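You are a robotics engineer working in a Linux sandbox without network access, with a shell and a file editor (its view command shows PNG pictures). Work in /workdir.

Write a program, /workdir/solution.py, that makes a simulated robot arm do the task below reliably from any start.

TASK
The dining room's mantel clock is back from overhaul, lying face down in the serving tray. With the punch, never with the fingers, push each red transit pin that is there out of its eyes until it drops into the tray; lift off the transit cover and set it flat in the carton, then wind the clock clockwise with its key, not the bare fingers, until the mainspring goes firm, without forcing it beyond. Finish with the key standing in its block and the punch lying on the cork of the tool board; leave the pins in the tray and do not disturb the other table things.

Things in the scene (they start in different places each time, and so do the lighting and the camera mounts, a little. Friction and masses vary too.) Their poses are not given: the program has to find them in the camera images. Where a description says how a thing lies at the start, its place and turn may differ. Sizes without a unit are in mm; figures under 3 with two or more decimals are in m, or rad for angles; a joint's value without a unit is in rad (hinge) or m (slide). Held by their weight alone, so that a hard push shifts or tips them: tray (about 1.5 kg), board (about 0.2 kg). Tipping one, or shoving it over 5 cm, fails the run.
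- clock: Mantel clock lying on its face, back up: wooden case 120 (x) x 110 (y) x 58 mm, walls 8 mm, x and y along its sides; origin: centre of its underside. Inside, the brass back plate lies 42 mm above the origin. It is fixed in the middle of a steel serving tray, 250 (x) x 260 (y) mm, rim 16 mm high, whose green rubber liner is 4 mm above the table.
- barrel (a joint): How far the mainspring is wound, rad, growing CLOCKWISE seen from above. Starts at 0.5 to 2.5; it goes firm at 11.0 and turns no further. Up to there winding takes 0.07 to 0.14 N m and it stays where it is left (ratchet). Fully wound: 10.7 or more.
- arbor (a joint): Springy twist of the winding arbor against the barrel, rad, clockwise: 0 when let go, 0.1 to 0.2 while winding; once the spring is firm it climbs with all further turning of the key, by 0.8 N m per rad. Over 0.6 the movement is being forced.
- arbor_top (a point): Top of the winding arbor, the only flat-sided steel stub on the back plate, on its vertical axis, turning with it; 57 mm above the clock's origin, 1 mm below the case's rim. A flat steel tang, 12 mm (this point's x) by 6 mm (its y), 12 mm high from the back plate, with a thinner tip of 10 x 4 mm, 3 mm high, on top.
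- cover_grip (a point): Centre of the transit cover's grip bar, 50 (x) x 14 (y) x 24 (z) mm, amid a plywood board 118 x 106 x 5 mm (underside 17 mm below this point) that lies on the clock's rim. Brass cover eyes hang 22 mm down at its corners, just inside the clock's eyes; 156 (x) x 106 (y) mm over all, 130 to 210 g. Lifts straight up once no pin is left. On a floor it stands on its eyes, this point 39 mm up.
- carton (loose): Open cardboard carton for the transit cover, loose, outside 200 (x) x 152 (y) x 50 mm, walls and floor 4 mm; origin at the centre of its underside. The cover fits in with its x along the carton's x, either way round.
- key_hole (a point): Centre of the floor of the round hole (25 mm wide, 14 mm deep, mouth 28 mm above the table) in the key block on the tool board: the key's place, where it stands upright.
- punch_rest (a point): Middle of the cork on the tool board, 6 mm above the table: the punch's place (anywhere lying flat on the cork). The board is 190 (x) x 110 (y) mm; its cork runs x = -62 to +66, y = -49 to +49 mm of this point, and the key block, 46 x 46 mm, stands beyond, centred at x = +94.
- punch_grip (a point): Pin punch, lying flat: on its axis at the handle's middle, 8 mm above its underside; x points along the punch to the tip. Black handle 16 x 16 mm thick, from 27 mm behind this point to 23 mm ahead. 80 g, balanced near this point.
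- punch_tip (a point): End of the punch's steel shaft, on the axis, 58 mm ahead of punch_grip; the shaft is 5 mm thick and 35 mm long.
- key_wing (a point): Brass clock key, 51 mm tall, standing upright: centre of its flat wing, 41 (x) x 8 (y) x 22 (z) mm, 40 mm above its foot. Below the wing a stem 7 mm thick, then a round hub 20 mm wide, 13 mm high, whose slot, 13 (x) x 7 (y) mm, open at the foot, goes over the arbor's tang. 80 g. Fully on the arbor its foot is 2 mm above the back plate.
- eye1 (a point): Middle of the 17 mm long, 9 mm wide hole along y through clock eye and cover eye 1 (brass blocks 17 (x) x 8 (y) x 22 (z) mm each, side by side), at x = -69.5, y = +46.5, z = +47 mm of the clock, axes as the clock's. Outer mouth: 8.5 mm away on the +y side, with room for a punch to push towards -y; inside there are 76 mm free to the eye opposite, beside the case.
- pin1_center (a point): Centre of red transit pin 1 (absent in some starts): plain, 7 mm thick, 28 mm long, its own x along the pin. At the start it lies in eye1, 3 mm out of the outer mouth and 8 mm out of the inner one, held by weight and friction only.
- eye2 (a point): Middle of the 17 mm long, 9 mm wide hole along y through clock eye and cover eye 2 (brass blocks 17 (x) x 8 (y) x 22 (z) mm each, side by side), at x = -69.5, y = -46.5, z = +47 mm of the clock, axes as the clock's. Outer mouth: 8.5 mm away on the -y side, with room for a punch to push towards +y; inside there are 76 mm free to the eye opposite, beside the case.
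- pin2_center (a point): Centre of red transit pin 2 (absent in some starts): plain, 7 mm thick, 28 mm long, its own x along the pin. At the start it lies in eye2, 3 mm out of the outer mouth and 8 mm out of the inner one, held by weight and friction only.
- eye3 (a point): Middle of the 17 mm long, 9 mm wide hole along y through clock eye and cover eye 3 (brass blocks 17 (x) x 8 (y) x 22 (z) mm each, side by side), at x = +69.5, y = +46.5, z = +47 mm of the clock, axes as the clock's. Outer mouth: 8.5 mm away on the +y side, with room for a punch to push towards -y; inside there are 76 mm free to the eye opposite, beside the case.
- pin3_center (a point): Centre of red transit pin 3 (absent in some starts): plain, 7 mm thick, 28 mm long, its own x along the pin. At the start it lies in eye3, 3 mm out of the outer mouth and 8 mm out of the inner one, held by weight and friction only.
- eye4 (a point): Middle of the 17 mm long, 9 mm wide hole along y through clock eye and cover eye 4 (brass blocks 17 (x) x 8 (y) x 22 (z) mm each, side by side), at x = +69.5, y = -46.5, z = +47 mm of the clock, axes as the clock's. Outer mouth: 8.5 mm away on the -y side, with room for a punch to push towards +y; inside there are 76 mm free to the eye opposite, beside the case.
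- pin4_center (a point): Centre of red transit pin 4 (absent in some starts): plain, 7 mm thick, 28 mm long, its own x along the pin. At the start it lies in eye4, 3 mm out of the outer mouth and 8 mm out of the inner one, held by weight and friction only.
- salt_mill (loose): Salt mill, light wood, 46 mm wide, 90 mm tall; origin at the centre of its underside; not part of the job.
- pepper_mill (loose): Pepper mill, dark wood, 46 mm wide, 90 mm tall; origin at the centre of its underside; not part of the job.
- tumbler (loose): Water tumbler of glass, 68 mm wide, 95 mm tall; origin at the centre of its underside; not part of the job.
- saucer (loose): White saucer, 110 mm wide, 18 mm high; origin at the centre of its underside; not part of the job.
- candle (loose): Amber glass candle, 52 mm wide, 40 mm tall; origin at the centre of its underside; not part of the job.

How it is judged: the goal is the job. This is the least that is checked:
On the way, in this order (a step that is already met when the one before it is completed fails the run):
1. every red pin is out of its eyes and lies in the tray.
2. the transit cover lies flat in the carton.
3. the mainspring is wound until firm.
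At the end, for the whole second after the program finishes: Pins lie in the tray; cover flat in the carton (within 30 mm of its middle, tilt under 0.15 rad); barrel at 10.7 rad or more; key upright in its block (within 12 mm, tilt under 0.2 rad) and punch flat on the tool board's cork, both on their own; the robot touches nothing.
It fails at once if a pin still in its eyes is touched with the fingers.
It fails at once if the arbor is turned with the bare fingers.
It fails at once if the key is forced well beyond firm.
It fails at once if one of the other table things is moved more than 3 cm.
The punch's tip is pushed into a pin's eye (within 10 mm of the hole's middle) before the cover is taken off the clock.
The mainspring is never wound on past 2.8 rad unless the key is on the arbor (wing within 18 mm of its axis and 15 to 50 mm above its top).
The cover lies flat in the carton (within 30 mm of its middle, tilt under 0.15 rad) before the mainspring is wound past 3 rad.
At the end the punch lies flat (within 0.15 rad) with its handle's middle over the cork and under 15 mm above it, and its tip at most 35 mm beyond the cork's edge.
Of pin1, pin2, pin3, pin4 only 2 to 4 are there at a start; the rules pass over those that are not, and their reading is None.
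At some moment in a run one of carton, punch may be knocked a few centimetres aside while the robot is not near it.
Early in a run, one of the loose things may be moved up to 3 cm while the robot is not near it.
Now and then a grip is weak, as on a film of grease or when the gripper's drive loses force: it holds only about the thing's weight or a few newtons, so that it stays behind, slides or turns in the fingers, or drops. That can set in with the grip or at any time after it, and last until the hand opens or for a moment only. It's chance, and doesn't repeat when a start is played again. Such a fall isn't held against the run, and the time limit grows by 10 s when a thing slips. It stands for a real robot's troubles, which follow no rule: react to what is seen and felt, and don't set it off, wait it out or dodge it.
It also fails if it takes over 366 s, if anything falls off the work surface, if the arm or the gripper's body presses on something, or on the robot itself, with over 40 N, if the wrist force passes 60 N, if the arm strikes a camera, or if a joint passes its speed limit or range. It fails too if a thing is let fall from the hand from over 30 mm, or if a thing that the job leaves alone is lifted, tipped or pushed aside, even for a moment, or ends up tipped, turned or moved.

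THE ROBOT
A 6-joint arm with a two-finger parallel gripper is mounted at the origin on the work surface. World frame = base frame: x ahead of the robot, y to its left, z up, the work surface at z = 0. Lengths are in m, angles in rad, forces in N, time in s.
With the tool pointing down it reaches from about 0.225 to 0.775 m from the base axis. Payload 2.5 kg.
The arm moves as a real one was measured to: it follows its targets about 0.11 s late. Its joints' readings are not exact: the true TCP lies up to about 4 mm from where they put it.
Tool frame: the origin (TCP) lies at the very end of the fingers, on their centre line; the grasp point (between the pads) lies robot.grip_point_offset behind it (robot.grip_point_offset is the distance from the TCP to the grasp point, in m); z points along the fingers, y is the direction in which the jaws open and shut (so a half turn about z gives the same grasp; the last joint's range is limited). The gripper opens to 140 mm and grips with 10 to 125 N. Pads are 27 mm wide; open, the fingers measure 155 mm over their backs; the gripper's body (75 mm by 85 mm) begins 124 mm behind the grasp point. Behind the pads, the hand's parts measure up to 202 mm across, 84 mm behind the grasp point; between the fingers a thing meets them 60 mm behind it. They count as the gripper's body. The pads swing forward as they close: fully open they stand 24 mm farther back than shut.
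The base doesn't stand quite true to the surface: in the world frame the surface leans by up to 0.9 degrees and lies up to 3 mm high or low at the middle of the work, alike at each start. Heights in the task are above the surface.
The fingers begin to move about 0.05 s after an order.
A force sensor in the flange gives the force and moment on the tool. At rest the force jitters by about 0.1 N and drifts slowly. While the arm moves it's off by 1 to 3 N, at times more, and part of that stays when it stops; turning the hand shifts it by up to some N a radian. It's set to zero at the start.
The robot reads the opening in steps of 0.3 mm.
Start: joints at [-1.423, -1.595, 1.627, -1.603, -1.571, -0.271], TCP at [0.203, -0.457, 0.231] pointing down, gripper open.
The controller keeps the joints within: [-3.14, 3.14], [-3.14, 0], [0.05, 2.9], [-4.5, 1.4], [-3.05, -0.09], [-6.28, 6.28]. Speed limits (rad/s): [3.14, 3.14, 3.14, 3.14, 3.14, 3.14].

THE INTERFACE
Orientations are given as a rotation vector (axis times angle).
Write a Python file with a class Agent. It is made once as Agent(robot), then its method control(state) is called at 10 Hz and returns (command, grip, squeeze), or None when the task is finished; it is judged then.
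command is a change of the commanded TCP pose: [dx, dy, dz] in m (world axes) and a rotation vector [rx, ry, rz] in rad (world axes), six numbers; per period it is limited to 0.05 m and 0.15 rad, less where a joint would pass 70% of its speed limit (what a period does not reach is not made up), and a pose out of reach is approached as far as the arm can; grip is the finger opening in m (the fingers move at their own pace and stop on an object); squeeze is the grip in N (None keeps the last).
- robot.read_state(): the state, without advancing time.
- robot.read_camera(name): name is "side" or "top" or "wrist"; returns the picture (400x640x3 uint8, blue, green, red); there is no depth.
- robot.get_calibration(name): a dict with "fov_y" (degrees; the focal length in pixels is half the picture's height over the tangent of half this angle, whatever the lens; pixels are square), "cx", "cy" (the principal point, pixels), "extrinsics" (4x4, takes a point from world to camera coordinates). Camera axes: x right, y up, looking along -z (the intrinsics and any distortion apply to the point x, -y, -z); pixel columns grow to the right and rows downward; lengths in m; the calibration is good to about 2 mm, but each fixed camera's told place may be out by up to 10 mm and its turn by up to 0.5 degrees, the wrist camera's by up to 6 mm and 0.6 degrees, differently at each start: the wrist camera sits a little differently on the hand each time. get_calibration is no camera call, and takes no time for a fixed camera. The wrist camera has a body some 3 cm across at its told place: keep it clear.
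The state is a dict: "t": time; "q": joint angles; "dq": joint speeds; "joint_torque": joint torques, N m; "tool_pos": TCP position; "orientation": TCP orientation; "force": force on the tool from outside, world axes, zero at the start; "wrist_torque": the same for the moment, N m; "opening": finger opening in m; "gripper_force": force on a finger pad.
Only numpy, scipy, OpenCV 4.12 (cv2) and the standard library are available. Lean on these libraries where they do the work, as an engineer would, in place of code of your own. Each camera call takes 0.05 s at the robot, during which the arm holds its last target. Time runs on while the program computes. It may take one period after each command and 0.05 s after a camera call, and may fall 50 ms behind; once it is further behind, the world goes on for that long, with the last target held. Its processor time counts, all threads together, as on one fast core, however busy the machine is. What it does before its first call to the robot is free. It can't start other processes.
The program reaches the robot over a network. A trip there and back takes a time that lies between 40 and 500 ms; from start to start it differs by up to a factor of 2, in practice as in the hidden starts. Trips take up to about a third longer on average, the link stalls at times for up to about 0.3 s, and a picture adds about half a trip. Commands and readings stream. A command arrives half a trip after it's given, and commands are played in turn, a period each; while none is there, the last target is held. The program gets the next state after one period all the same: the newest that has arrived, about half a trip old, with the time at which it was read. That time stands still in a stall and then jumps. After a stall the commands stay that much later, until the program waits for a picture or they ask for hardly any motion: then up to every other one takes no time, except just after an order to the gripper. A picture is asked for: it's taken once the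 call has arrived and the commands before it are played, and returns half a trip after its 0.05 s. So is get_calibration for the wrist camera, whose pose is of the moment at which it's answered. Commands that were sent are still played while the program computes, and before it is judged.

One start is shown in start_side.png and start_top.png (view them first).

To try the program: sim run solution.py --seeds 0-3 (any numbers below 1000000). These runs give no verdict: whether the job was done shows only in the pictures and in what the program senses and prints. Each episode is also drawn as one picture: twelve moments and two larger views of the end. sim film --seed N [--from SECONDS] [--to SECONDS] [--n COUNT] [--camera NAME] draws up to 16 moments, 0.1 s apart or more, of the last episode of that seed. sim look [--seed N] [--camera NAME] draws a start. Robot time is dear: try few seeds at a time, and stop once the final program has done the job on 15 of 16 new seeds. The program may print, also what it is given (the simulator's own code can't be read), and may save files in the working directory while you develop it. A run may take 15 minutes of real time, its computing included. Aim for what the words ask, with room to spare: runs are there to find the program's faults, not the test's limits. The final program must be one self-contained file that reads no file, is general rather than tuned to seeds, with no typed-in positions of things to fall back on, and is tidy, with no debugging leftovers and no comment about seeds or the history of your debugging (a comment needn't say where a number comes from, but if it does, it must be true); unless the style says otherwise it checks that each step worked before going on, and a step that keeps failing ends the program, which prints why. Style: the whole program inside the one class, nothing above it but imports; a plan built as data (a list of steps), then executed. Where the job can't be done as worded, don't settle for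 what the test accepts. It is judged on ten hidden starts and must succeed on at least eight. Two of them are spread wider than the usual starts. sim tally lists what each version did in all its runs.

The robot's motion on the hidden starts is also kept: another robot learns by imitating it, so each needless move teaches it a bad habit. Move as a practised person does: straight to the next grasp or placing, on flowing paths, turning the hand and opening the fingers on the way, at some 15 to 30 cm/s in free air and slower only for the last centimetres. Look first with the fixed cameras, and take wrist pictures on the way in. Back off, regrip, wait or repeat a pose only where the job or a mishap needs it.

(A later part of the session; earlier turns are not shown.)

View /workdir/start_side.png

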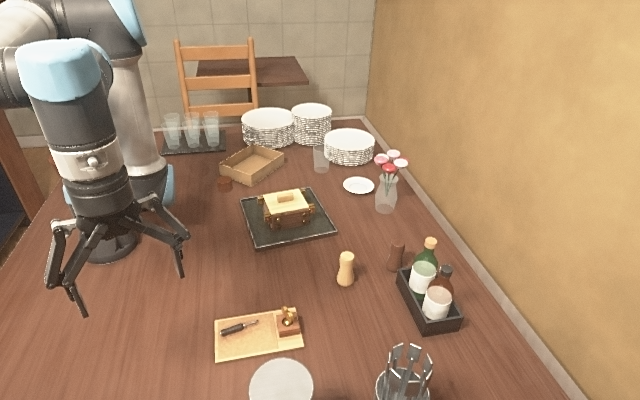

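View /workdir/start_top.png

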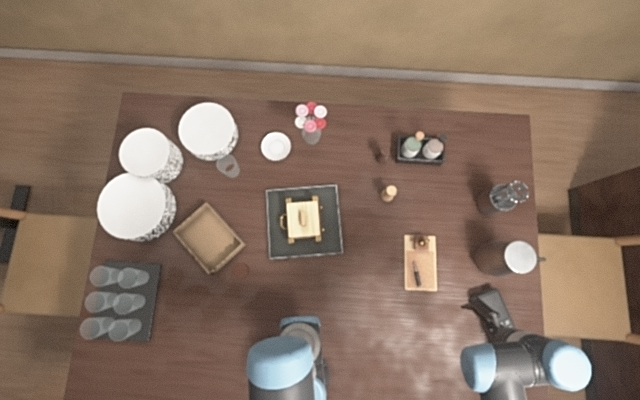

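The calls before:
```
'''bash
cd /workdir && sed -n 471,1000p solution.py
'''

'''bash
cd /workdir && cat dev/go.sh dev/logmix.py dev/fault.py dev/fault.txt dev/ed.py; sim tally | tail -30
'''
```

```text

    def return_key(self):
        def down(height, speed=0.0):
            return self.key_at(self.at("board", self.BLOCK, 0, height), yaw, speed)

        yaw = self.reachable_yaw(self.target[3], self.at("board"))
        yield from self.travel(down(0.052)[0] - 0.024 * self.heading(yaw), yaw, creep=0.012)
        self.home, self.key_on_arbor, self.key_yaw = None, False, yaw
        yield from self.photo()
        self.require("board")
        resisted = self.feel((0, 0, -1), 6)
        if self.doubtful:
            yield from self.glide(down(0.048, 0.09))
            yield from self.grope(down(0.0152)[0][2])
        elif (yield from self.glide(down(0.038, 0.09), down(0.028, 0.035), down(0.023, 0.014), down(0.0152, 0.035), stop=resisted)):
            self.debug("resisted", (down(0)[0] - self.state["tool_pos"]) * 1e3)
            if not (yield from self.wiggle(down(0.023)[0], yaw)):
                self.doubtful = True
                raise RuntimeError("the key does not go into its hole")
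        yield from self.release(0.03)

    def withdraw(self):
        """Lift the hand clear and check that key and punch are in their places."""
        yaw = self.target[3]
        yield from self.travel(self.at("board", 0.03, 0, 0.13) - 0.074 * self.heading(yaw), yaw)
        yield from self.photo()
        self.require("board")
        self.find_key()
        found = self.find_punch(self.at("board", self.CORK, 0, 0.006), 0.09)
        if found is not None:
            self.punch, tip = found, found[:3] + 0.058 * self.heading(found[3])
            if self.within("board", found, 0.058, 0.043, self.CORK) and self.within("board", tip, 0.085, 0.075, self.CORK):
                return
        raise RuntimeError("the punch is off the cork", "take punch", "lay punch")

    # ------------------------------------------------------------------ finding the tools

    def search(self, thing, finder):
        """Look for a thing around the place where it left the fingers."""
        around = np.r_[self.lost[thing][:2], 0.0]
        for turn in (0.0, 2.1, 2.1):
            yaw = self.reachable_yaw(self.target[3] + turn * np.sign(self.state["q"][5]), around)
            yield from self.travel(around - 0.09 * self.heading(yaw) + (0, 0, 0.18), yaw)
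            yield from self.photo()
            if thing == "punch":
                self.locate("clock")
            found = finder(around, 0.15)
            if found is not None:
                del self.lost[thing]
                return found
        raise RuntimeError(f"the {thing} is nowhere to be seen")

    def floor_at(self, place):
        """Height of whatever a small thing would lie on at `place`."""
        if "take cover" not in self.done and self.within("clock", place, 0.059, 0.053):
            name, height = "clock", 0.063
        elif self.within("clock", place, 0.125, 0.13):
            name, height = "clock", 0.0
        else:
            name, height = "board", 0.006 * self.within("board", place, 0.095, 0.055)
        x, y, _ = self.apply(np.linalg.inv(self.body(name)), place[:3])
        return self.at(name, x, y, height)[2]

    def unobstructed(self, image):
        """The image with the fingers painted over in its usual shade."""
        pixels = np.indices(image.shape)[::-1].reshape(2, -1).T
        return np.where(self.in_sight(pixels).reshape(image.shape), image, np.median(image[:200:4, ::4]))

    def find_punch(self, around, reach):
        """(x, y, height of its underside, yaw) of the punch's grip, or None."""
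        blue, green, red = cv2.split(self.picture.astype(np.float32))
        colour, brightness = self.unobstructed(red - blue), self.unobstructed(np.log(green + 10))

        def narrow(plane, operation, width):
            return cv2.morphologyEx(plane, operation, cv2.getStructuringElement(cv2.MORPH_ELLIPSE, (width | 1,) * 2))

        def seek(in_tray, place, cell, span, degrees):
            """Grey on wood or cork; on the tray's grey liner, a dark handle with a bright shaft."""
            view, mm = self.world_view() @ self.frame(place), 0.001 / cell
            warm, light = (self.flatten(image, view, 0.01, (span, span), cell) for image in (colour, brightness))
            x, y = self.grid(warm, cell)
            x, y, _ = abs(self.apply(np.linalg.inv(self.body("clock")), place + np.dstack([x, y, 0 * x]))).transpose(2, 0, 1)
            beyond_rim = np.maximum(x - 0.125, y - 0.13)
            if in_tray:
                clock = narrow(np.uint8((warm > 25) & (beyond_rim < -0.02)), cv2.MORPH_DILATE, round(12 * mm))
                shaft = np.clip(narrow(light, cv2.MORPH_TOPHAT, round(9 * mm)) - 0.2, 0, 0.3)
                handle = narrow(cv2.GaussianBlur(light, (0, 0), 2.5 * mm), cv2.MORPH_BLACKHAT, round(30 * mm))
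                plane = (shaft - np.minimum(handle, 0.25) * (shaft == 0)) * (clock == 0) * (abs(beyond_rim + 0.003) > 0.007)
            else:
                plane = -narrow(warm, cv2.MORPH_BLACKHAT, round(26 * mm)) / 70 * ((beyond_rim > 0) | (place[2] > 0.04))
            score, x, y, angle = self.match(plane, cell, self.PUNCH_IN_TRAY if in_tray else self.PUNCH, degrees, floor=0.05)
            return score, place + (x, y, 0), angle

        found = []
        for in_tray, height, enough in ((False, 0.003, 0.62), (True, 0.004, 0.55), (False, 0.067, 0.8)):
            _, place, angle = seek(in_tray, np.r_[around[:2], height], 0.002, reach + 0.04, np.arange(0, 360, 8))
            if abs(self.floor_at(place) - height) < 0.03:
                place[2] = self.floor_at(place)
                score, place, angle = seek(in_tray, place, 0.0008, 0.074, np.degrees(angle) + np.arange(-6, 7, 1.5))
                self.debug("punch", score, place, angle)
                found.append((score - enough, *place[:2], self.floor_at(place), angle))
            if not self.within("clock", around, 0.13 + reach, 0.13 + reach) or (found and max(found)[0] > 0.15):
                break
        return np.array(max(found)[1:]) if found and max(found)[0] > 0 else None

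    def find_cover(self, around, reach):
        """(x, y, z, yaw) for the fingertips to grip the cover's bar, wherever it has come to lie, or None."""
        pattern = [(0, 0, 0.17, 0.13, 0), (0, 0, 0.118, 0.106, 1), (0, 0.042, 0.156, 0.008, 1), (0, -0.042, 0.156, 0.008, 1)]
        image, view, rough = self.unobstructed(self.picture[..., 1].astype(np.float32)), self.world_view(), []
        for height in (0.03, 0.05, 0.07, 0.09):
            plane = self.flatten(image, view @ self.frame(around), height, (reach + 0.08, reach + 0.08), 0.004)
            score, x, y, angle = self.match(plane, 0.004, pattern, np.arange(0, 180, 6), floor=8)
            rough.append((score, around[0] + x, around[1] + y, height, angle))
        score, *start = max(rough)

        def lying(pose):
            return self.frame(pose[:3], (*pose[4:], 0)) @ self.frame((0, 0, -0.063), (0, 0, pose[3]))

        pose, _, share = self.fit(self.shade(), self.models["cover"], lambda pose: view @ lying(pose), np.r_[start, 0, 0],
                                  np.diag(np.square([0.01, 0.01, 0.02, 0.1, 0.2, 0.2])), (9, 6, 3, 2), self.in_sight)
        self.debug("cover", score, share, pose)
        return np.r_[self.apply(lying(pose), (0, 0, 0.068)), pose[3]] if share > 0.5 else None

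    def find_key(self):
        """Yaw of the key standing in its block, told from the wood by hue and saturation."""
        view = self.world_view() @ self.body("board") @ self.frame((self.BLOCK, 0, 0))
        plane = self.flatten(self.picture, view, 0.057, (0.024, 0.024), 0.0005)
        blue, green, red = cv2.split(plane)
        x, y = self.grid(plane, 0.0005)
        block = (abs(x) < 0.019) & (abs(y) < 0.019)
        cues = ((green - blue) / (abs(red - blue) + 10), (green - blue) / (green + 20))
        brass = sum(np.clip((cue - np.median(cue[block])) / 0.1, 0, 1) for cue in cues) * block
        angle = self.match(brass, 0.0005, self.WING, np.arange(0, 180, 3), floor=0.2)[3]
        along, across = abs(x * np.cos(angle) + y * np.sin(angle)), abs(y * np.cos(angle) - x * np.sin(angle))
        lobes = brass[(abs(along - 0.016) < 0.002) & (across < 0.003)].mean()
        beside = brass[(abs(across - 0.016) < 0.002) & (along < 0.003)].mean()
        self.debug("key", lobes, beside, np.degrees(angle))
        if lobes - beside < 0.3:
            raise RuntimeError("the key is not standing in its block")
        return self.yaw_of("board") + angle

    def wing_shift(self):
        """How far ahead of its usual place the held key's wing ends, seen against the ratchet wheel."""
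        plane = self.flatten(self.picture[..., 0], self.hand_view(), -0.0085, (0.032, 0.002), 0.0002)
        rise = np.gradient(cv2.GaussianBlur(plane, (0, 0), 2).mean(axis=1))
        x = self.grid(plane, 0.0002)[0, :, 0]
        end = x[np.argmax(rise * (x > 0.016))]
        self.debug("wing", end * 1e3)
        return end - 0.0205

    def brassiness(self):
        blue, green, _ = cv2.split(self.picture.astype(np.float32))
        return cv2.GaussianBlur((green - blue) / (green + 20), (0, 0), 0.7)

    def around_wheel(self, top, radii, count):
        """Directions, and pixels at `radii` along each, in the plane of the wheel below an arbor's top."""
        angles = np.linspace(0, 2 * np.pi, count, endpoint=False)
        spokes = np.c_[np.cos(angles), np.sin(angles), np.zeros(count)]
        return spokes, self.project(self.world_view(), top - (0, 0, 0.0135) + spokes[:, None] * radii[:, None])

    def centre_arbor(self, top):
        """The arbor's top, centred on the circle where the grey wheel meets the brass plate."""
        image, radii = self.brassiness(), np.arange(0.0135, 0.023, 0.00025)
        for _ in range(2):
            spokes, pixels = self.around_wheel(top, radii, 72)
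            profile = self.sample(image, pixels)
            steel, brass = profile[:, :5].mean(axis=1, keepdims=True), profile[:, -5:].mean(axis=1, keepdims=True)
            contrast = np.maximum(brass - steel, 1e-3)
            rim = radii[0] + 0.00025 * np.clip((brass - profile) / contrast, 0, 1).sum(axis=1)
            used = self.in_sight(pixels[:, -1] + (0, 14)) & (contrast[:, 0] > 0.6 * np.median(contrast))
            circle = least_squares(lambda c: spokes[used, :2] @ c[:2] + c[2] - 1000 * rim[used], (0, 0, 18),
                                   loss="cauchy", f_scale=0.3)
            top = top + np.r_[circle.x[:2] / 1000, 0]
        self.debug("arbor", self.apply(np.linalg.inv(self.body("clock")), top) * 1e3, circle.x[2], np.median(abs(circle.fun)))
        if np.median(abs(circle.fun)) > 0.5 or abs(circle.x[2] - 18) > 1.5:
            raise RuntimeError("the ratchet wheel's rim is not clear", "find arbor")
        return top

    def tang_yaw(self):
        """The tang's direction: roughly from the long edges of its bright top, finely from the wheel's 20 teeth."""
        grey = cv2.cvtColor(self.picture, cv2.COLOR_BGR2GRAY)
        plane = self.flatten(grey, self.world_view() @ self.frame(self.arbor), 0.0, (0.007, 0.007), 0.0002)
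        slope = np.array(np.gradient(cv2.GaussianBlur(np.log(plane + 10), (0, 0), 1.5)))
        steepness = np.hypot(*slope)
        slope /= steepness + np.percentile(steepness, 60)
        x, y = self.grid(plane, 0.0002)

        def edges(angle):
            along, across = x * np.cos(angle) + y * np.sin(angle), y * np.cos(angle) - x * np.sin(angle)
            rise = (slope[1] * np.cos(angle) - slope[0] * np.sin(angle)) * (abs(along) < 0.004)
            return max(np.sum(rise * (np.exp(-((across - offset + 0.0019) / 0.001) ** 2)
                                      - np.exp(-((across - offset - 0.0019) / 0.001) ** 2)))
                       for offset in (-0.0007, 0.0, 0.0007))

        rough = max(np.radians(np.arange(0, 180, 2)), key=edges)
        _, pixels = self.around_wheel(self.arbor, np.arange(0.017, 0.0195, 0.0005), 360)
        teeth = np.fft.rfft(self.sample(self.picture[..., 0].astype(np.float32), pixels).mean(axis=1))[20]
        fine = self.nearest(-np.angle(teeth) / 20, rough, np.pi / 10)
        self.debug("tang", np.degrees([rough, fine]))
        return fine if abs(fine - rough) < 0.11 else rough

    # ------------------------------------------------------------------ hand

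    def grasp(self, thing, meanwhile=None):
        width, squeeze, _ = self.GRIPS[thing]
        yield self.target
        self.grip, self.squeeze = 0.0, squeeze
        yield self.target
        if meanwhile:
            meanwhile()
        for _ in range(20):
            yield self.target
            if self.state["gripper_force"] > 0.7 * squeeze or self.state["opening"] < 0.002:
                break
        if not -0.003 < self.state["opening"] - width < 0.008 or self.state["gripper_force"] < 0.7 * squeeze:
            self.lost[thing] = self.target[:3]
            yield from self.release(0.045)
            raise RuntimeError(f"no firm grip on the {thing}")
        self.holding, self.home, self.doubtful = thing, self.target, False

    def release(self, opening):
        yield self.target
        self.holding, self.grip = None, opening
        yield from self.hold(3)

    def empty_hand(self):
        """Put down whatever is held: where it was gripped if the hand is still there, else in its place."""
        thing = self.holding
        if thing and self.home is not None and self.strayed() < 0.03:
            home, self.home = self.home, None
            above = np.r_[home[:2], min(self.target[2], home[2] + 0.018)]
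            yield from self.glide((np.r_[home[:2], self.target[2]], home[3], 0.15), (above, home[3], 0.1), wary=False)
            yield from self.hold(3)
            if self.state["opening"] > 0.003:
                yield from self.grope(home[2] + 0.001)
            if thing == "cover" and (self.state["opening"] < 0.003 or self.target[2] > home[2] + 0.005):
                self.lost[thing] = home[:3]
            yield from self.release(0.04)
        elif thing:
            yield from {"punch": self.lay_punch, "cover": self.stow_cover, "key": self.return_key}[thing]()

    def strayed(self):
        return np.linalg.norm(self.state["tool_pos"][:2] - self.home[:2])

    def hang(self):
        return self.GRIPS[self.holding][2] if self.holding else 0.0

    def watch_grip(self):
        """Raise if the held thing is gone, or if the grip weakens while it can still be set down again."""
        thing = self.holding
        if not thing:
            return
        width, squeeze, _ = self.GRIPS[thing]
        at_home = self.home is not None and self.strayed() < 0.01
        if self.state["opening"] < width - 0.004:
            self.holding = None
            self.key_on_arbor &= at_home
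            self.lost[thing] = self.state["tool_pos"]
            raise RuntimeError(f"the {thing} slipped out of the fingers", f"take {thing}")
        if self.state["gripper_force"] < 0.6 * squeeze and not self.doubtful:
            self.doubtful = True
            if at_home or (thing == "punch" and "push pins" not in self.done):
                raise RuntimeError(f"the grip on the {thing} is weak", f"take {thing}")

    def feel(self, direction, limit):
        """A test for whether something has come to resist a motion along `direction`."""
        rest = self.state["force"]
        return lambda: (rest - self.state["force"]) @ direction > limit

    # ------------------------------------------------------------------ motion

    def hold(self, periods):
        for _ in range(periods):
            yield self.target

    def glide(self, *legs, stop=None, wary=True):
        """Flow through legs (place, yaw, speed[, pitch]), corners rounded; True if `stop` cut the motion short."""
        knots, times = [self.target], [0.0]
        for place, yaw, speed, *pitch in legs:
            knots.append(np.r_[place, yaw, pitch or 0.0])
            step = knots[-1] - knots[-2]
            times.append(times[-1] + max(np.linalg.norm(step[:3]) / speed, np.linalg.norm(step[3:]) / self.TURN, 1e-3))
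        window = np.array([1, 2, 2, 2, 1]) / 8
        ticks = np.arange(-3, np.ceil(times[-1] / self.PERIOD) + 5) * self.PERIOD
        path = [np.convolve(np.interp(ticks, times, axis), window, "valid") for axis in np.transpose(knots)]
        for pose in np.transpose(path):
            if wary:
                self.watch_grip()
            if stop and stop():
                return True
            yield pose
        return False

    def travel(self, place, yaw, creep=0.0, stop=None):
        """Rise clear of the table things, cross while turning, and come down to `place`, the last `creep` slowly."""
        start, old_yaw, legs = self.target[:3], self.target[3], []
        height = self.CLEAR + self.hang()
        if self.way_out is not None:
            start, self.way_out = self.way_out, None
            legs.append((start, old_yaw, 0.1))
        if self.hang() and start[2] < height - 0.04:
            legs.append((start + (0, 0, 0.022), old_yaw, 0.06))
        if start[2] < height - 0.02:
            legs.append((np.r_[start[:2], height], old_yaw, self.TRAVEL))
        if place[2] < height - 0.025:
            legs.append((np.r_[place[:2], height], yaw, self.TRAVEL))
        if creep:
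            legs.append((place + (0, 0, creep), yaw, self.TRAVEL))
        legs.append((place, yaw, 0.07 if creep else self.TRAVEL))
        return (yield from self.glide(*legs, stop=stop))

    def grope(self, height):
        """Go down to `height` over uncertain ground, never far ahead of the arm, and stop at a touch."""
        touched = self.feel((0, 0, -1), 5)
        while self.target[2] > height + 1e-6:
            actual = self.state["tool_pos"][2]
            if touched():
                yield np.r_[self.target[:2], actual + 0.002, self.target[3:]]
                return
            lower = min(self.target[2], max(self.target[2] - 0.001, actual - 0.0045, height))
            yield np.r_[self.target[:2], lower, self.target[3:]]

    def actual_yaw(self):
        x_axis = Rotation.from_rotvec(self.state["orientation"]).as_matrix()[:, 0]
        return self.nearest(np.arctan2(x_axis[1], x_axis[0]), self.state["q"][0] - self.state["q"][5], 2 * np.pi)

    @staticmethod
    def last_joint(place, yaw):
        """The last joint's angle for a hand pointing down at `place`; the wrist stands 133 mm to the side."""
        return np.arctan2(place[1], place[0]) - np.arcsin(0.133 / np.hypot(*place[:2])) - yaw

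    def reachable_yaw(self, yaw, place):
        joint = self.last_joint(place, yaw)
        return yaw + joint - np.clip(joint, -5.6, 5.6)

    def choose_yaw(self, angle, place, period=np.pi, bias=0.3):
        """The nearest equivalent yaw within the wrist's range, leaning to where the winding will start."""
        options = self.nearest(angle, self.target[3], period) + period * np.arange(-2, 3)
        joint = self.last_joint(place, options)
        cost = abs(options - self.target[3]) + bias * abs(joint - self.WINDING_START) + 100 * (abs(joint) > 5.6)
        return options[cost.argmin()]

    # ------------------------------------------------------------------ geometry

    @staticmethod
    def frame(place=(0, 0, 0), turn=(0, 0, 0)):
        matrix = np.eye(4)
        matrix[:3, :3] = cv2.Rodrigues(np.array(turn, float))[0]
        matrix[:3, 3] = place
        return matrix

    @staticmethod
    def apply(frame, points):
        return np.asarray(points, float) @ frame[:3, :3].T + frame[:3, 3]

    @staticmethod
    def heading(yaw):
        return np.array([np.cos(yaw), np.sin(yaw), 0.0])

    @staticmethod
    def nearest(angle, near, period=np.pi):
        """The angle, give or take whole periods, that lies closest to `near`."""
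        return angle + period * np.round((near - angle) / period)

    def hand_frame(self, pose):
        """Tool frame of a hand pose; pitch 0 points straight down."""
        return self.frame(pose[:3], (0, 0, pose[3])) @ self.frame(turn=(0, pose[4], 0)) @ np.diag([1.0, -1, -1, 1])

    def body(self, name, belief=None):
        belief = self.belief if belief is None else belief
        pose = belief[self.SLOTS[name]]
        return self.frame(pose[:3], (belief[6], belief[7], 0)) @ self.frame(turn=(0, 0, pose[3]))

    def at(self, name, x=0.0, y=0.0, z=0.0):
        return self.apply(self.body(name), (x, y, z))

    def yaw_of(self, name):
        return self.belief[self.SLOTS[name]][3]

    def within(self, name, place, half_x, half_y, middle_x=0.0):
        x, y, _ = self.apply(np.linalg.inv(self.body(name)), place[:3])
        return abs(x - middle_x) < half_x and abs(y) < half_y

    # ------------------------------------------------------------------ cameras

    @staticmethod
    def lens(calibration, picture):
        """3x4 matrix from camera coordinates to homogeneous pixels."""
        focal = picture.shape[0] / 2 / np.tan(np.radians(calibration["fov_y"]) / 2)
        return np.array([[focal, 0, -calibration["cx"], 0], [0, -focal, -calibration["cy"], 0], [0, 0, -1.0, 0]])

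    @staticmethod
    def project(view, points):
        pixels = np.asarray(points, float) @ view[:, :3].T + view[:, 3]
        return pixels[..., :2] / pixels[..., 2:]

    @staticmethod
    def sample(image, pixels):
        return cv2.remap(image, pixels.astype(np.float32), None, cv2.INTER_LINEAR, borderMode=cv2.BORDER_REPLICATE)

    def overhead(self):
        picture = self.robot.read_camera("top")
        calibration = self.robot.get_calibration("top")
        return picture, self.lens(calibration, picture) @ calibration["extrinsics"]

    def snap(self):
        self.picture = self.robot.read_camera("wrist")
        self.state = self.robot.read_state()
        self.hand = self.frame(self.state["tool_pos"], self.state["orientation"])

    def photo(self, settle=1):
        """Take a wrist picture with the arm at rest."""
        for _ in range(3):
            yield from self.hold(settle)
            self.snap()
            if np.linalg.norm(self.state["tool_pos"] - self.target[:3]) < 0.001:
                break
            settle = 2
        else:
            self.target = np.r_[self.state["tool_pos"], self.actual_yaw(), self.target[4]]
        self.watch_grip()

    def hand_view(self, belief=None):
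        belief = self.belief if belief is None else belief
        return self.told_view @ self.frame(turn=belief[3:6]) @ self.frame(belief[:3])

    def world_view(self):
        return self.hand_view() @ np.linalg.inv(self.hand)

    def in_sight(self, pixels):
        """Which wrist pixels lie in the picture and clear of the fingers."""
        u, v = (pixels - self.project(self.hand_view(), (0.0135, 0, 0))).T
        clear = (v < -5) | (abs(u) > 25 + 800 * self.state["opening"] + 1.7 * v)
        height, width, _ = self.picture.shape
        return clear & (abs(pixels[:, 0] - width / 2) < width / 2 - 5) & (abs(pixels[:, 1] - height / 2) < height / 2 - 5)

    def shade(self, channel=None):
        """The wrist picture's brightness in roughly linear light, smoothed."""
        grey = cv2.cvtColor(self.picture, cv2.COLOR_BGR2GRAY) if channel is None else self.picture[..., channel]
        return cv2.GaussianBlur(cv2.LUT(grey, (np.linspace(0, 1, 256) ** 1.8).astype(np.float32)), (0, 0), 0.7)

    # ------------------------------------------------------------------ pattern matching

    @staticmethod
    def flatten(image, view, height, half, cell):
        """The plane z = height of a view's frame, seen square-on: rows along x, columns along y."""
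        count = np.round(np.divide(half, cell)).astype(int)
        grid = np.array([[0, cell, -count[0] * cell], [cell, 0, -count[1] * cell], [0, 0, height], [0, 0, 1]])
        size = (2 * count[1] + 1, 2 * count[0] + 1)
        return cv2.warpPerspective(image.astype(np.float32), view @ grid, size,
                                   flags=cv2.INTER_LINEAR | cv2.WARP_INVERSE_MAP, borderMode=cv2.BORDER_REPLICATE)

    @staticmethod
    def grid(plane, cell):
        """x and y of each pixel of a flattened picture."""
        return (np.indices(plane.shape[:2]) - np.reshape(plane.shape[:2], (2, 1, 1)) // 2) * cell

    def match(self, plane, cell, boxes, degrees, floor):
        """Best (correlation, x, y, angle) of a pattern in a flattened picture; contrast below `floor` counts little."""
        middle, _, length, width, _ = boxes[0]
        pattern = np.zeros(2 * np.round(np.array([length, width]) / 2 / cell).astype(int) + 1, np.float32)
        x, y = self.grid(pattern, cell)
        for at_x, at_y, length, width, shade in boxes[1:]:
            inside = np.minimum(length / 2 - abs(x + middle - at_x), width / 2 - abs(y - at_y))
            pattern += np.clip(inside / cell + 0.5, 0, 1) * (shade - pattern)

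        size, found = max(plane.shape), []
        chequer = floor * (np.indices((size, size)).sum(axis=0) % 2 * 2 - 1).astype(np.float32)
        for angle in np.radians(degrees):
            spin = np.array([[np.cos(angle), np.sin(angle)], [-np.sin(angle), np.cos(angle)]])
            warp = np.c_[spin, np.array(plane.shape[::-1]) // 2 - spin @ (size // 2, size // 2)]
            turned = cv2.warpAffine(plane.astype(np.float32), warp, (size, size), flags=cv2.INTER_LINEAR | cv2.WARP_INVERSE_MAP,
                                    borderValue=float(plane.mean()))
            _, score, _, corner = cv2.minMaxLoc(cv2.matchTemplate(turned + chequer, pattern, cv2.TM_CCOEFF_NORMED))
            centre = (np.array(corner[::-1]) + np.array(pattern.shape) // 2 - size // 2) * cell
            found.append((score, *(centre - (middle, 0)) @ spin, angle))
        return np.array(max(found))

    def spot(self, picture, view, name):
        """(correlation, x, y, yaw) of a thing in the top picture, within the arm's reach."""
        height, boxes = self.TOP_PATTERNS[name]
        yellow = picture[..., 1].astype(np.float32) - picture[..., 0]
        place, angle, usual = np.array([0.5, 0.0]), 0.0, None
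        close = boxes[0][2] / 2 + 0.05
        for cell, span, turns in ((0.008, (0.4, 0.66), np.arange(-90, 90, 10)), (0.003, (close, close), np.arange(-8, 9, 2))):
            plane = self.flatten(yellow, view @ self.frame((*place, 0)), height, span, cell)
            usual = usual or max(np.median(plane), 3.0)
            plane = np.clip(plane / usual - 1, -1, 1.2)
            score, *shift, angle = self.match(plane, cell, boxes, np.degrees(angle) + turns, floor=0.1)
            place = place + shift
        return score, *place, angle

    # ------------------------------------------------------------------ edge fitting

    @staticmethod
    def edge_models():
        """Points (m) and directions along outlines (given in mm), each with its brighter side on the left."""
        def mirrored(lines, signs):
            return [(np.multiply(a, (sx, sy, 1)), np.multiply(b, (sx, sy, 1)))[::sx * sy]
                    for a, b in lines for sx, sy in signs]

        def sampled(lines, pitch):
            points, directions = [], []
            for a, b in np.array(lines, float):
                length = np.linalg.norm(b - a)
                count = max(2, int(length / pitch))
                points += [a + (b - a) * (i + 0.5) / count for i in range(count)]
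                directions += [(b - a) / length] * count
            return np.array(points) / 1000, np.array(directions)

        halves, quarters = [(1, 1), (1, -1)], [(1, 1), (1, -1), (-1, 1), (-1, -1)]
        open_pad = [((12.7, 76.8, -26), (12.7, 77.1, -64)), ((12.7, 72, -24), (12.7, 75.6, -24)),
                    ((-11.3, 70.8, -24), (10.5, 70.8, -24)), ((-13, 70.7, -51), (-13, 70.8, -26))]
        cover = [((59, 0, 63), (59, 26, 63)), ((57, 53, 63), (0, 53, 63)), ((63, 38, 63), (76, 38, 63)),
                 ((78, 39.5, 63), (78, 44.5, 63))]
        clock_eye = [((76, 55, 58), (63, 55, 58))]
        board = [((95, 26, 6), (95, 53, 6)), ((93, 55, 6), (0, 55, 6))]
        carton = [((100, 0, 50), (100, 72, 50)), ((96, 76, 50), (0, 76, 50))]
        return {"pads": sampled(mirrored(open_pad, halves), 2.5),
                "cover": sampled(mirrored(cover, quarters), 3),
                "clock": sampled(mirrored(cover + clock_eye, quarters), 3),
                "board": sampled(mirrored(board, quarters), 4),
                "carton": sampled(mirrored(carton, quarters), 5)}

    def outline(self, model, view):
        """A model's pixels and their normals, pointing to the darker side."""
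        pixels = self.project(view, model[0])
        along = self.project(view, model[0] + 0.001 * model[1]) - pixels
        return pixels, along[:, ::-1] * (-1, 1) / np.linalg.norm(along, axis=1, keepdims=True)
```

```text
cd /workdir; cat solution.py dev/logmix.py $2 > dev/run.py; sim run dev/run.py --seeds $1 > dev/last.txt; cat dev/last.txt >> dev/all.txt
awk '/ red /{if($3==-1&&$4==-1)printf "      %s red",$1; printf " %s",$5; if($3==1&&$4==1)print ""; next} / (clock|board) (1.0|0.9)/{next} / pads (1|0.9)/{next} /drawn|ends/{next} {sub(/peaks.*: \{/,"{"); print}' dev/last.txt


import pickle, time
class Agent(Agent):
    def __init__(self, robot):
        outer=self; self.trace=[]; self.tag=''; self.cals={}
        self.fn='/workdir/data/r_%d.pkl'%(time.time_ns()//1000%10**10); self.f=open(self.fn,'wb'); print(self.fn); self.pend=None
        class R:
            grip_point_offset=robot.grip_point_offset
            def read_state(s): return robot.read_state()
            def get_calibration(s,n):
                c=robot.get_calibration(n); outer.pend['cal']=c; return c
            def read_camera(s,n):
                i=robot.read_camera(n); outer.flush()
                outer.pend=dict(name=n,img=i,st=robot.read_state(),cmd=outer.target.copy(),belief=outer.belief.copy(),spread=outer.spread.copy(),tag=outer.tag,
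                   extra={k:np.copy(getattr(outer,k)) for k in ('punch','tip','arbor','foot') if hasattr(outer,k)}); return i
        super().__init__(R())
    def flush(self):
        if self.pend: pickle.dump(self.pend,self.f); self.pend=None
        pickle.dump(self.trace,self.f); self.trace=[]; self.f.flush()
    def debug(self,*v):
        print('  %.1f'%self.state['t'],*[a if isinstance(a,str) else np.round(np.array(a,float),2 if np.max(np.abs(a))>5 else 3).tolist() for a in v])
    def control(self,state):
        try: out=super().control(state)
        except Exception:
            import traceback; print(traceback.format_exc()); out=None
        self.trace.append((dict(state),self.target.copy(),self.grip,self.tag))
        if out is None or self.pend or len(self.trace)>3: self.flush()
        return out


import os
class Agent(Agent):
    FAULT=eval(open('/workdir/dev/fault.txt').read())   # thing, seconds after grasp, periods open
    def grasp(self,thing,meanwhile=None):
        yield from super().grasp(thing,meanwhile)
        if not hasattr(self,'faults'):
            rng=np.random.default_rng(int(abs(self.clock_from_top[1])*1e6)+self.FAULT.get('salt',0)); self.faults={k:rng.uniform(*v) for k,v in self.FAULT.items() if k in self.GRIPS}
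        if thing in self.faults: self.drop_at=self.state['t']+self.faults.pop(thing)
    def control(self,state):
        out=super().control(state)
        if out and getattr(self,'drop_at',1e9)<state['t']<getattr(self,'drop_at',1e9)+.25:
            print('   DROP',round(state['t'],1),state['tool_pos'].round(3)); return out[0],0.022,out[2]
        return out
    def find_arbor(self):
        if self.FAULT.get('short'): self.done|={n for n,_ in self.plan}; return
        yield from super().find_arbor()
    def gauge_punch(self):
        super().gauge_punch()
        if self.FAULT.get('tiperr') and not self.misses: self.tip_height+=self.FAULT['tiperr']*np.sign(np.sin(self.clock_from_top[1]*3000))
    def wing_shift(self):
        s=super().wing_shift()
        if self.FAULT.get('keyoff'):
            d=self.FAULT['keyoff']*self.heading(self.clock_from_top[1]*3000); self.arbor=self.arbor+d; self.undo=d; print('   OFFSET',d*1e3)
        return s
    def wind(self):
        if self.FAULT.get('wrist') and not hasattr(self,'lj'):
            self.lj=1; real=self.last_joint; self.last_joint=lambda p,y:real(p,y)+3*(self.tag=='wind' and self.lj==1)
            try: yield from super().wind()
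            finally: self.lj=2
        else: yield from super().wind()
dict(punch=(0.3,1.5),cover=(0.6,2.0),short=1,salt=3)
s=open('/workdir/solution.py').read()
def R(a,b,n=1):
    global s
    assert s.count(a)==n,(s.count(a),a); s=s.replace(a,b)
def between(a,b,new):
    global s
    i=s.index(a);j=s.index(b,i);s=s[:i]+new+s[j:]
def save(): open('/workdir/solution.py','w').write(s)
versions 1-3: 19 runs
version 4, dev/run.py: 4 runs, on seeds 0-3; peak wrist force 7 N, highest fall 0 mm, largest shift of a thing to be left alone 0 mm
version 5, dev/run.py: 4 runs, on seeds 4-7; peak wrist force 73 N, highest fall 16 mm, largest shift of a thing to be left alone 0 mm
version 6, dev/run.py: 4 runs, on seeds 7-10; peak wrist force 68 N, highest fall 15 mm, largest shift of a thing to be left alone 0 mm
version 7, dev/run.py: 4 runs, on seeds 0-3; peak wrist force 50 N, highest fall 16 mm, largest shift of a thing to be left alone 4 mm
version 8, dev/run.py: 4 runs, on seeds 0-3; peak wrist force 60 N, highest fall 13 mm, largest shift of a thing to be left alone 0 mm
version 9, dev/run.py: 4 runs, on seeds 11-14; peak wrist force 14 N, highest fall 0 mm, largest shift of a thing to be left alone 0 mm
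version 10, dev/run.py: 4 runs, on seeds 12-15; peak wrist force 5 N, highest fall 0 mm, largest shift of a thing to be left alone 0 mm
version 11, dev/run.py: 4 runs, on seeds 12-15; peak wrist force 7 N, highest fall 0 mm, largest shift of a thing to be left alone 0 mm
version 12, dev/run.py: 12 runs, on seeds 0-3,12-19; peak wrist force 38 N, highest fall 0 mm, largest shift of a thing to be left alone 8 mm
version 13, dev/run.py: 8 runs, on seeds 20-27; peak wrist force 12 N, highest fall 16 mm, largest shift of a thing to be left alone 0 mm
version 14, dev/run.py: 4 runs, on seeds 30-33; peak wrist force 64 N, highest fall 68 mm, largest shift of a thing to be left alone 0 mm
version 15, dev/run.py: 8 runs, on seeds 31-32,34-39; peak wrist force 31 N, highest fall 86 mm, largest shift of a thing to be left alone 26 mm
The program as it stands hasn't run.
```

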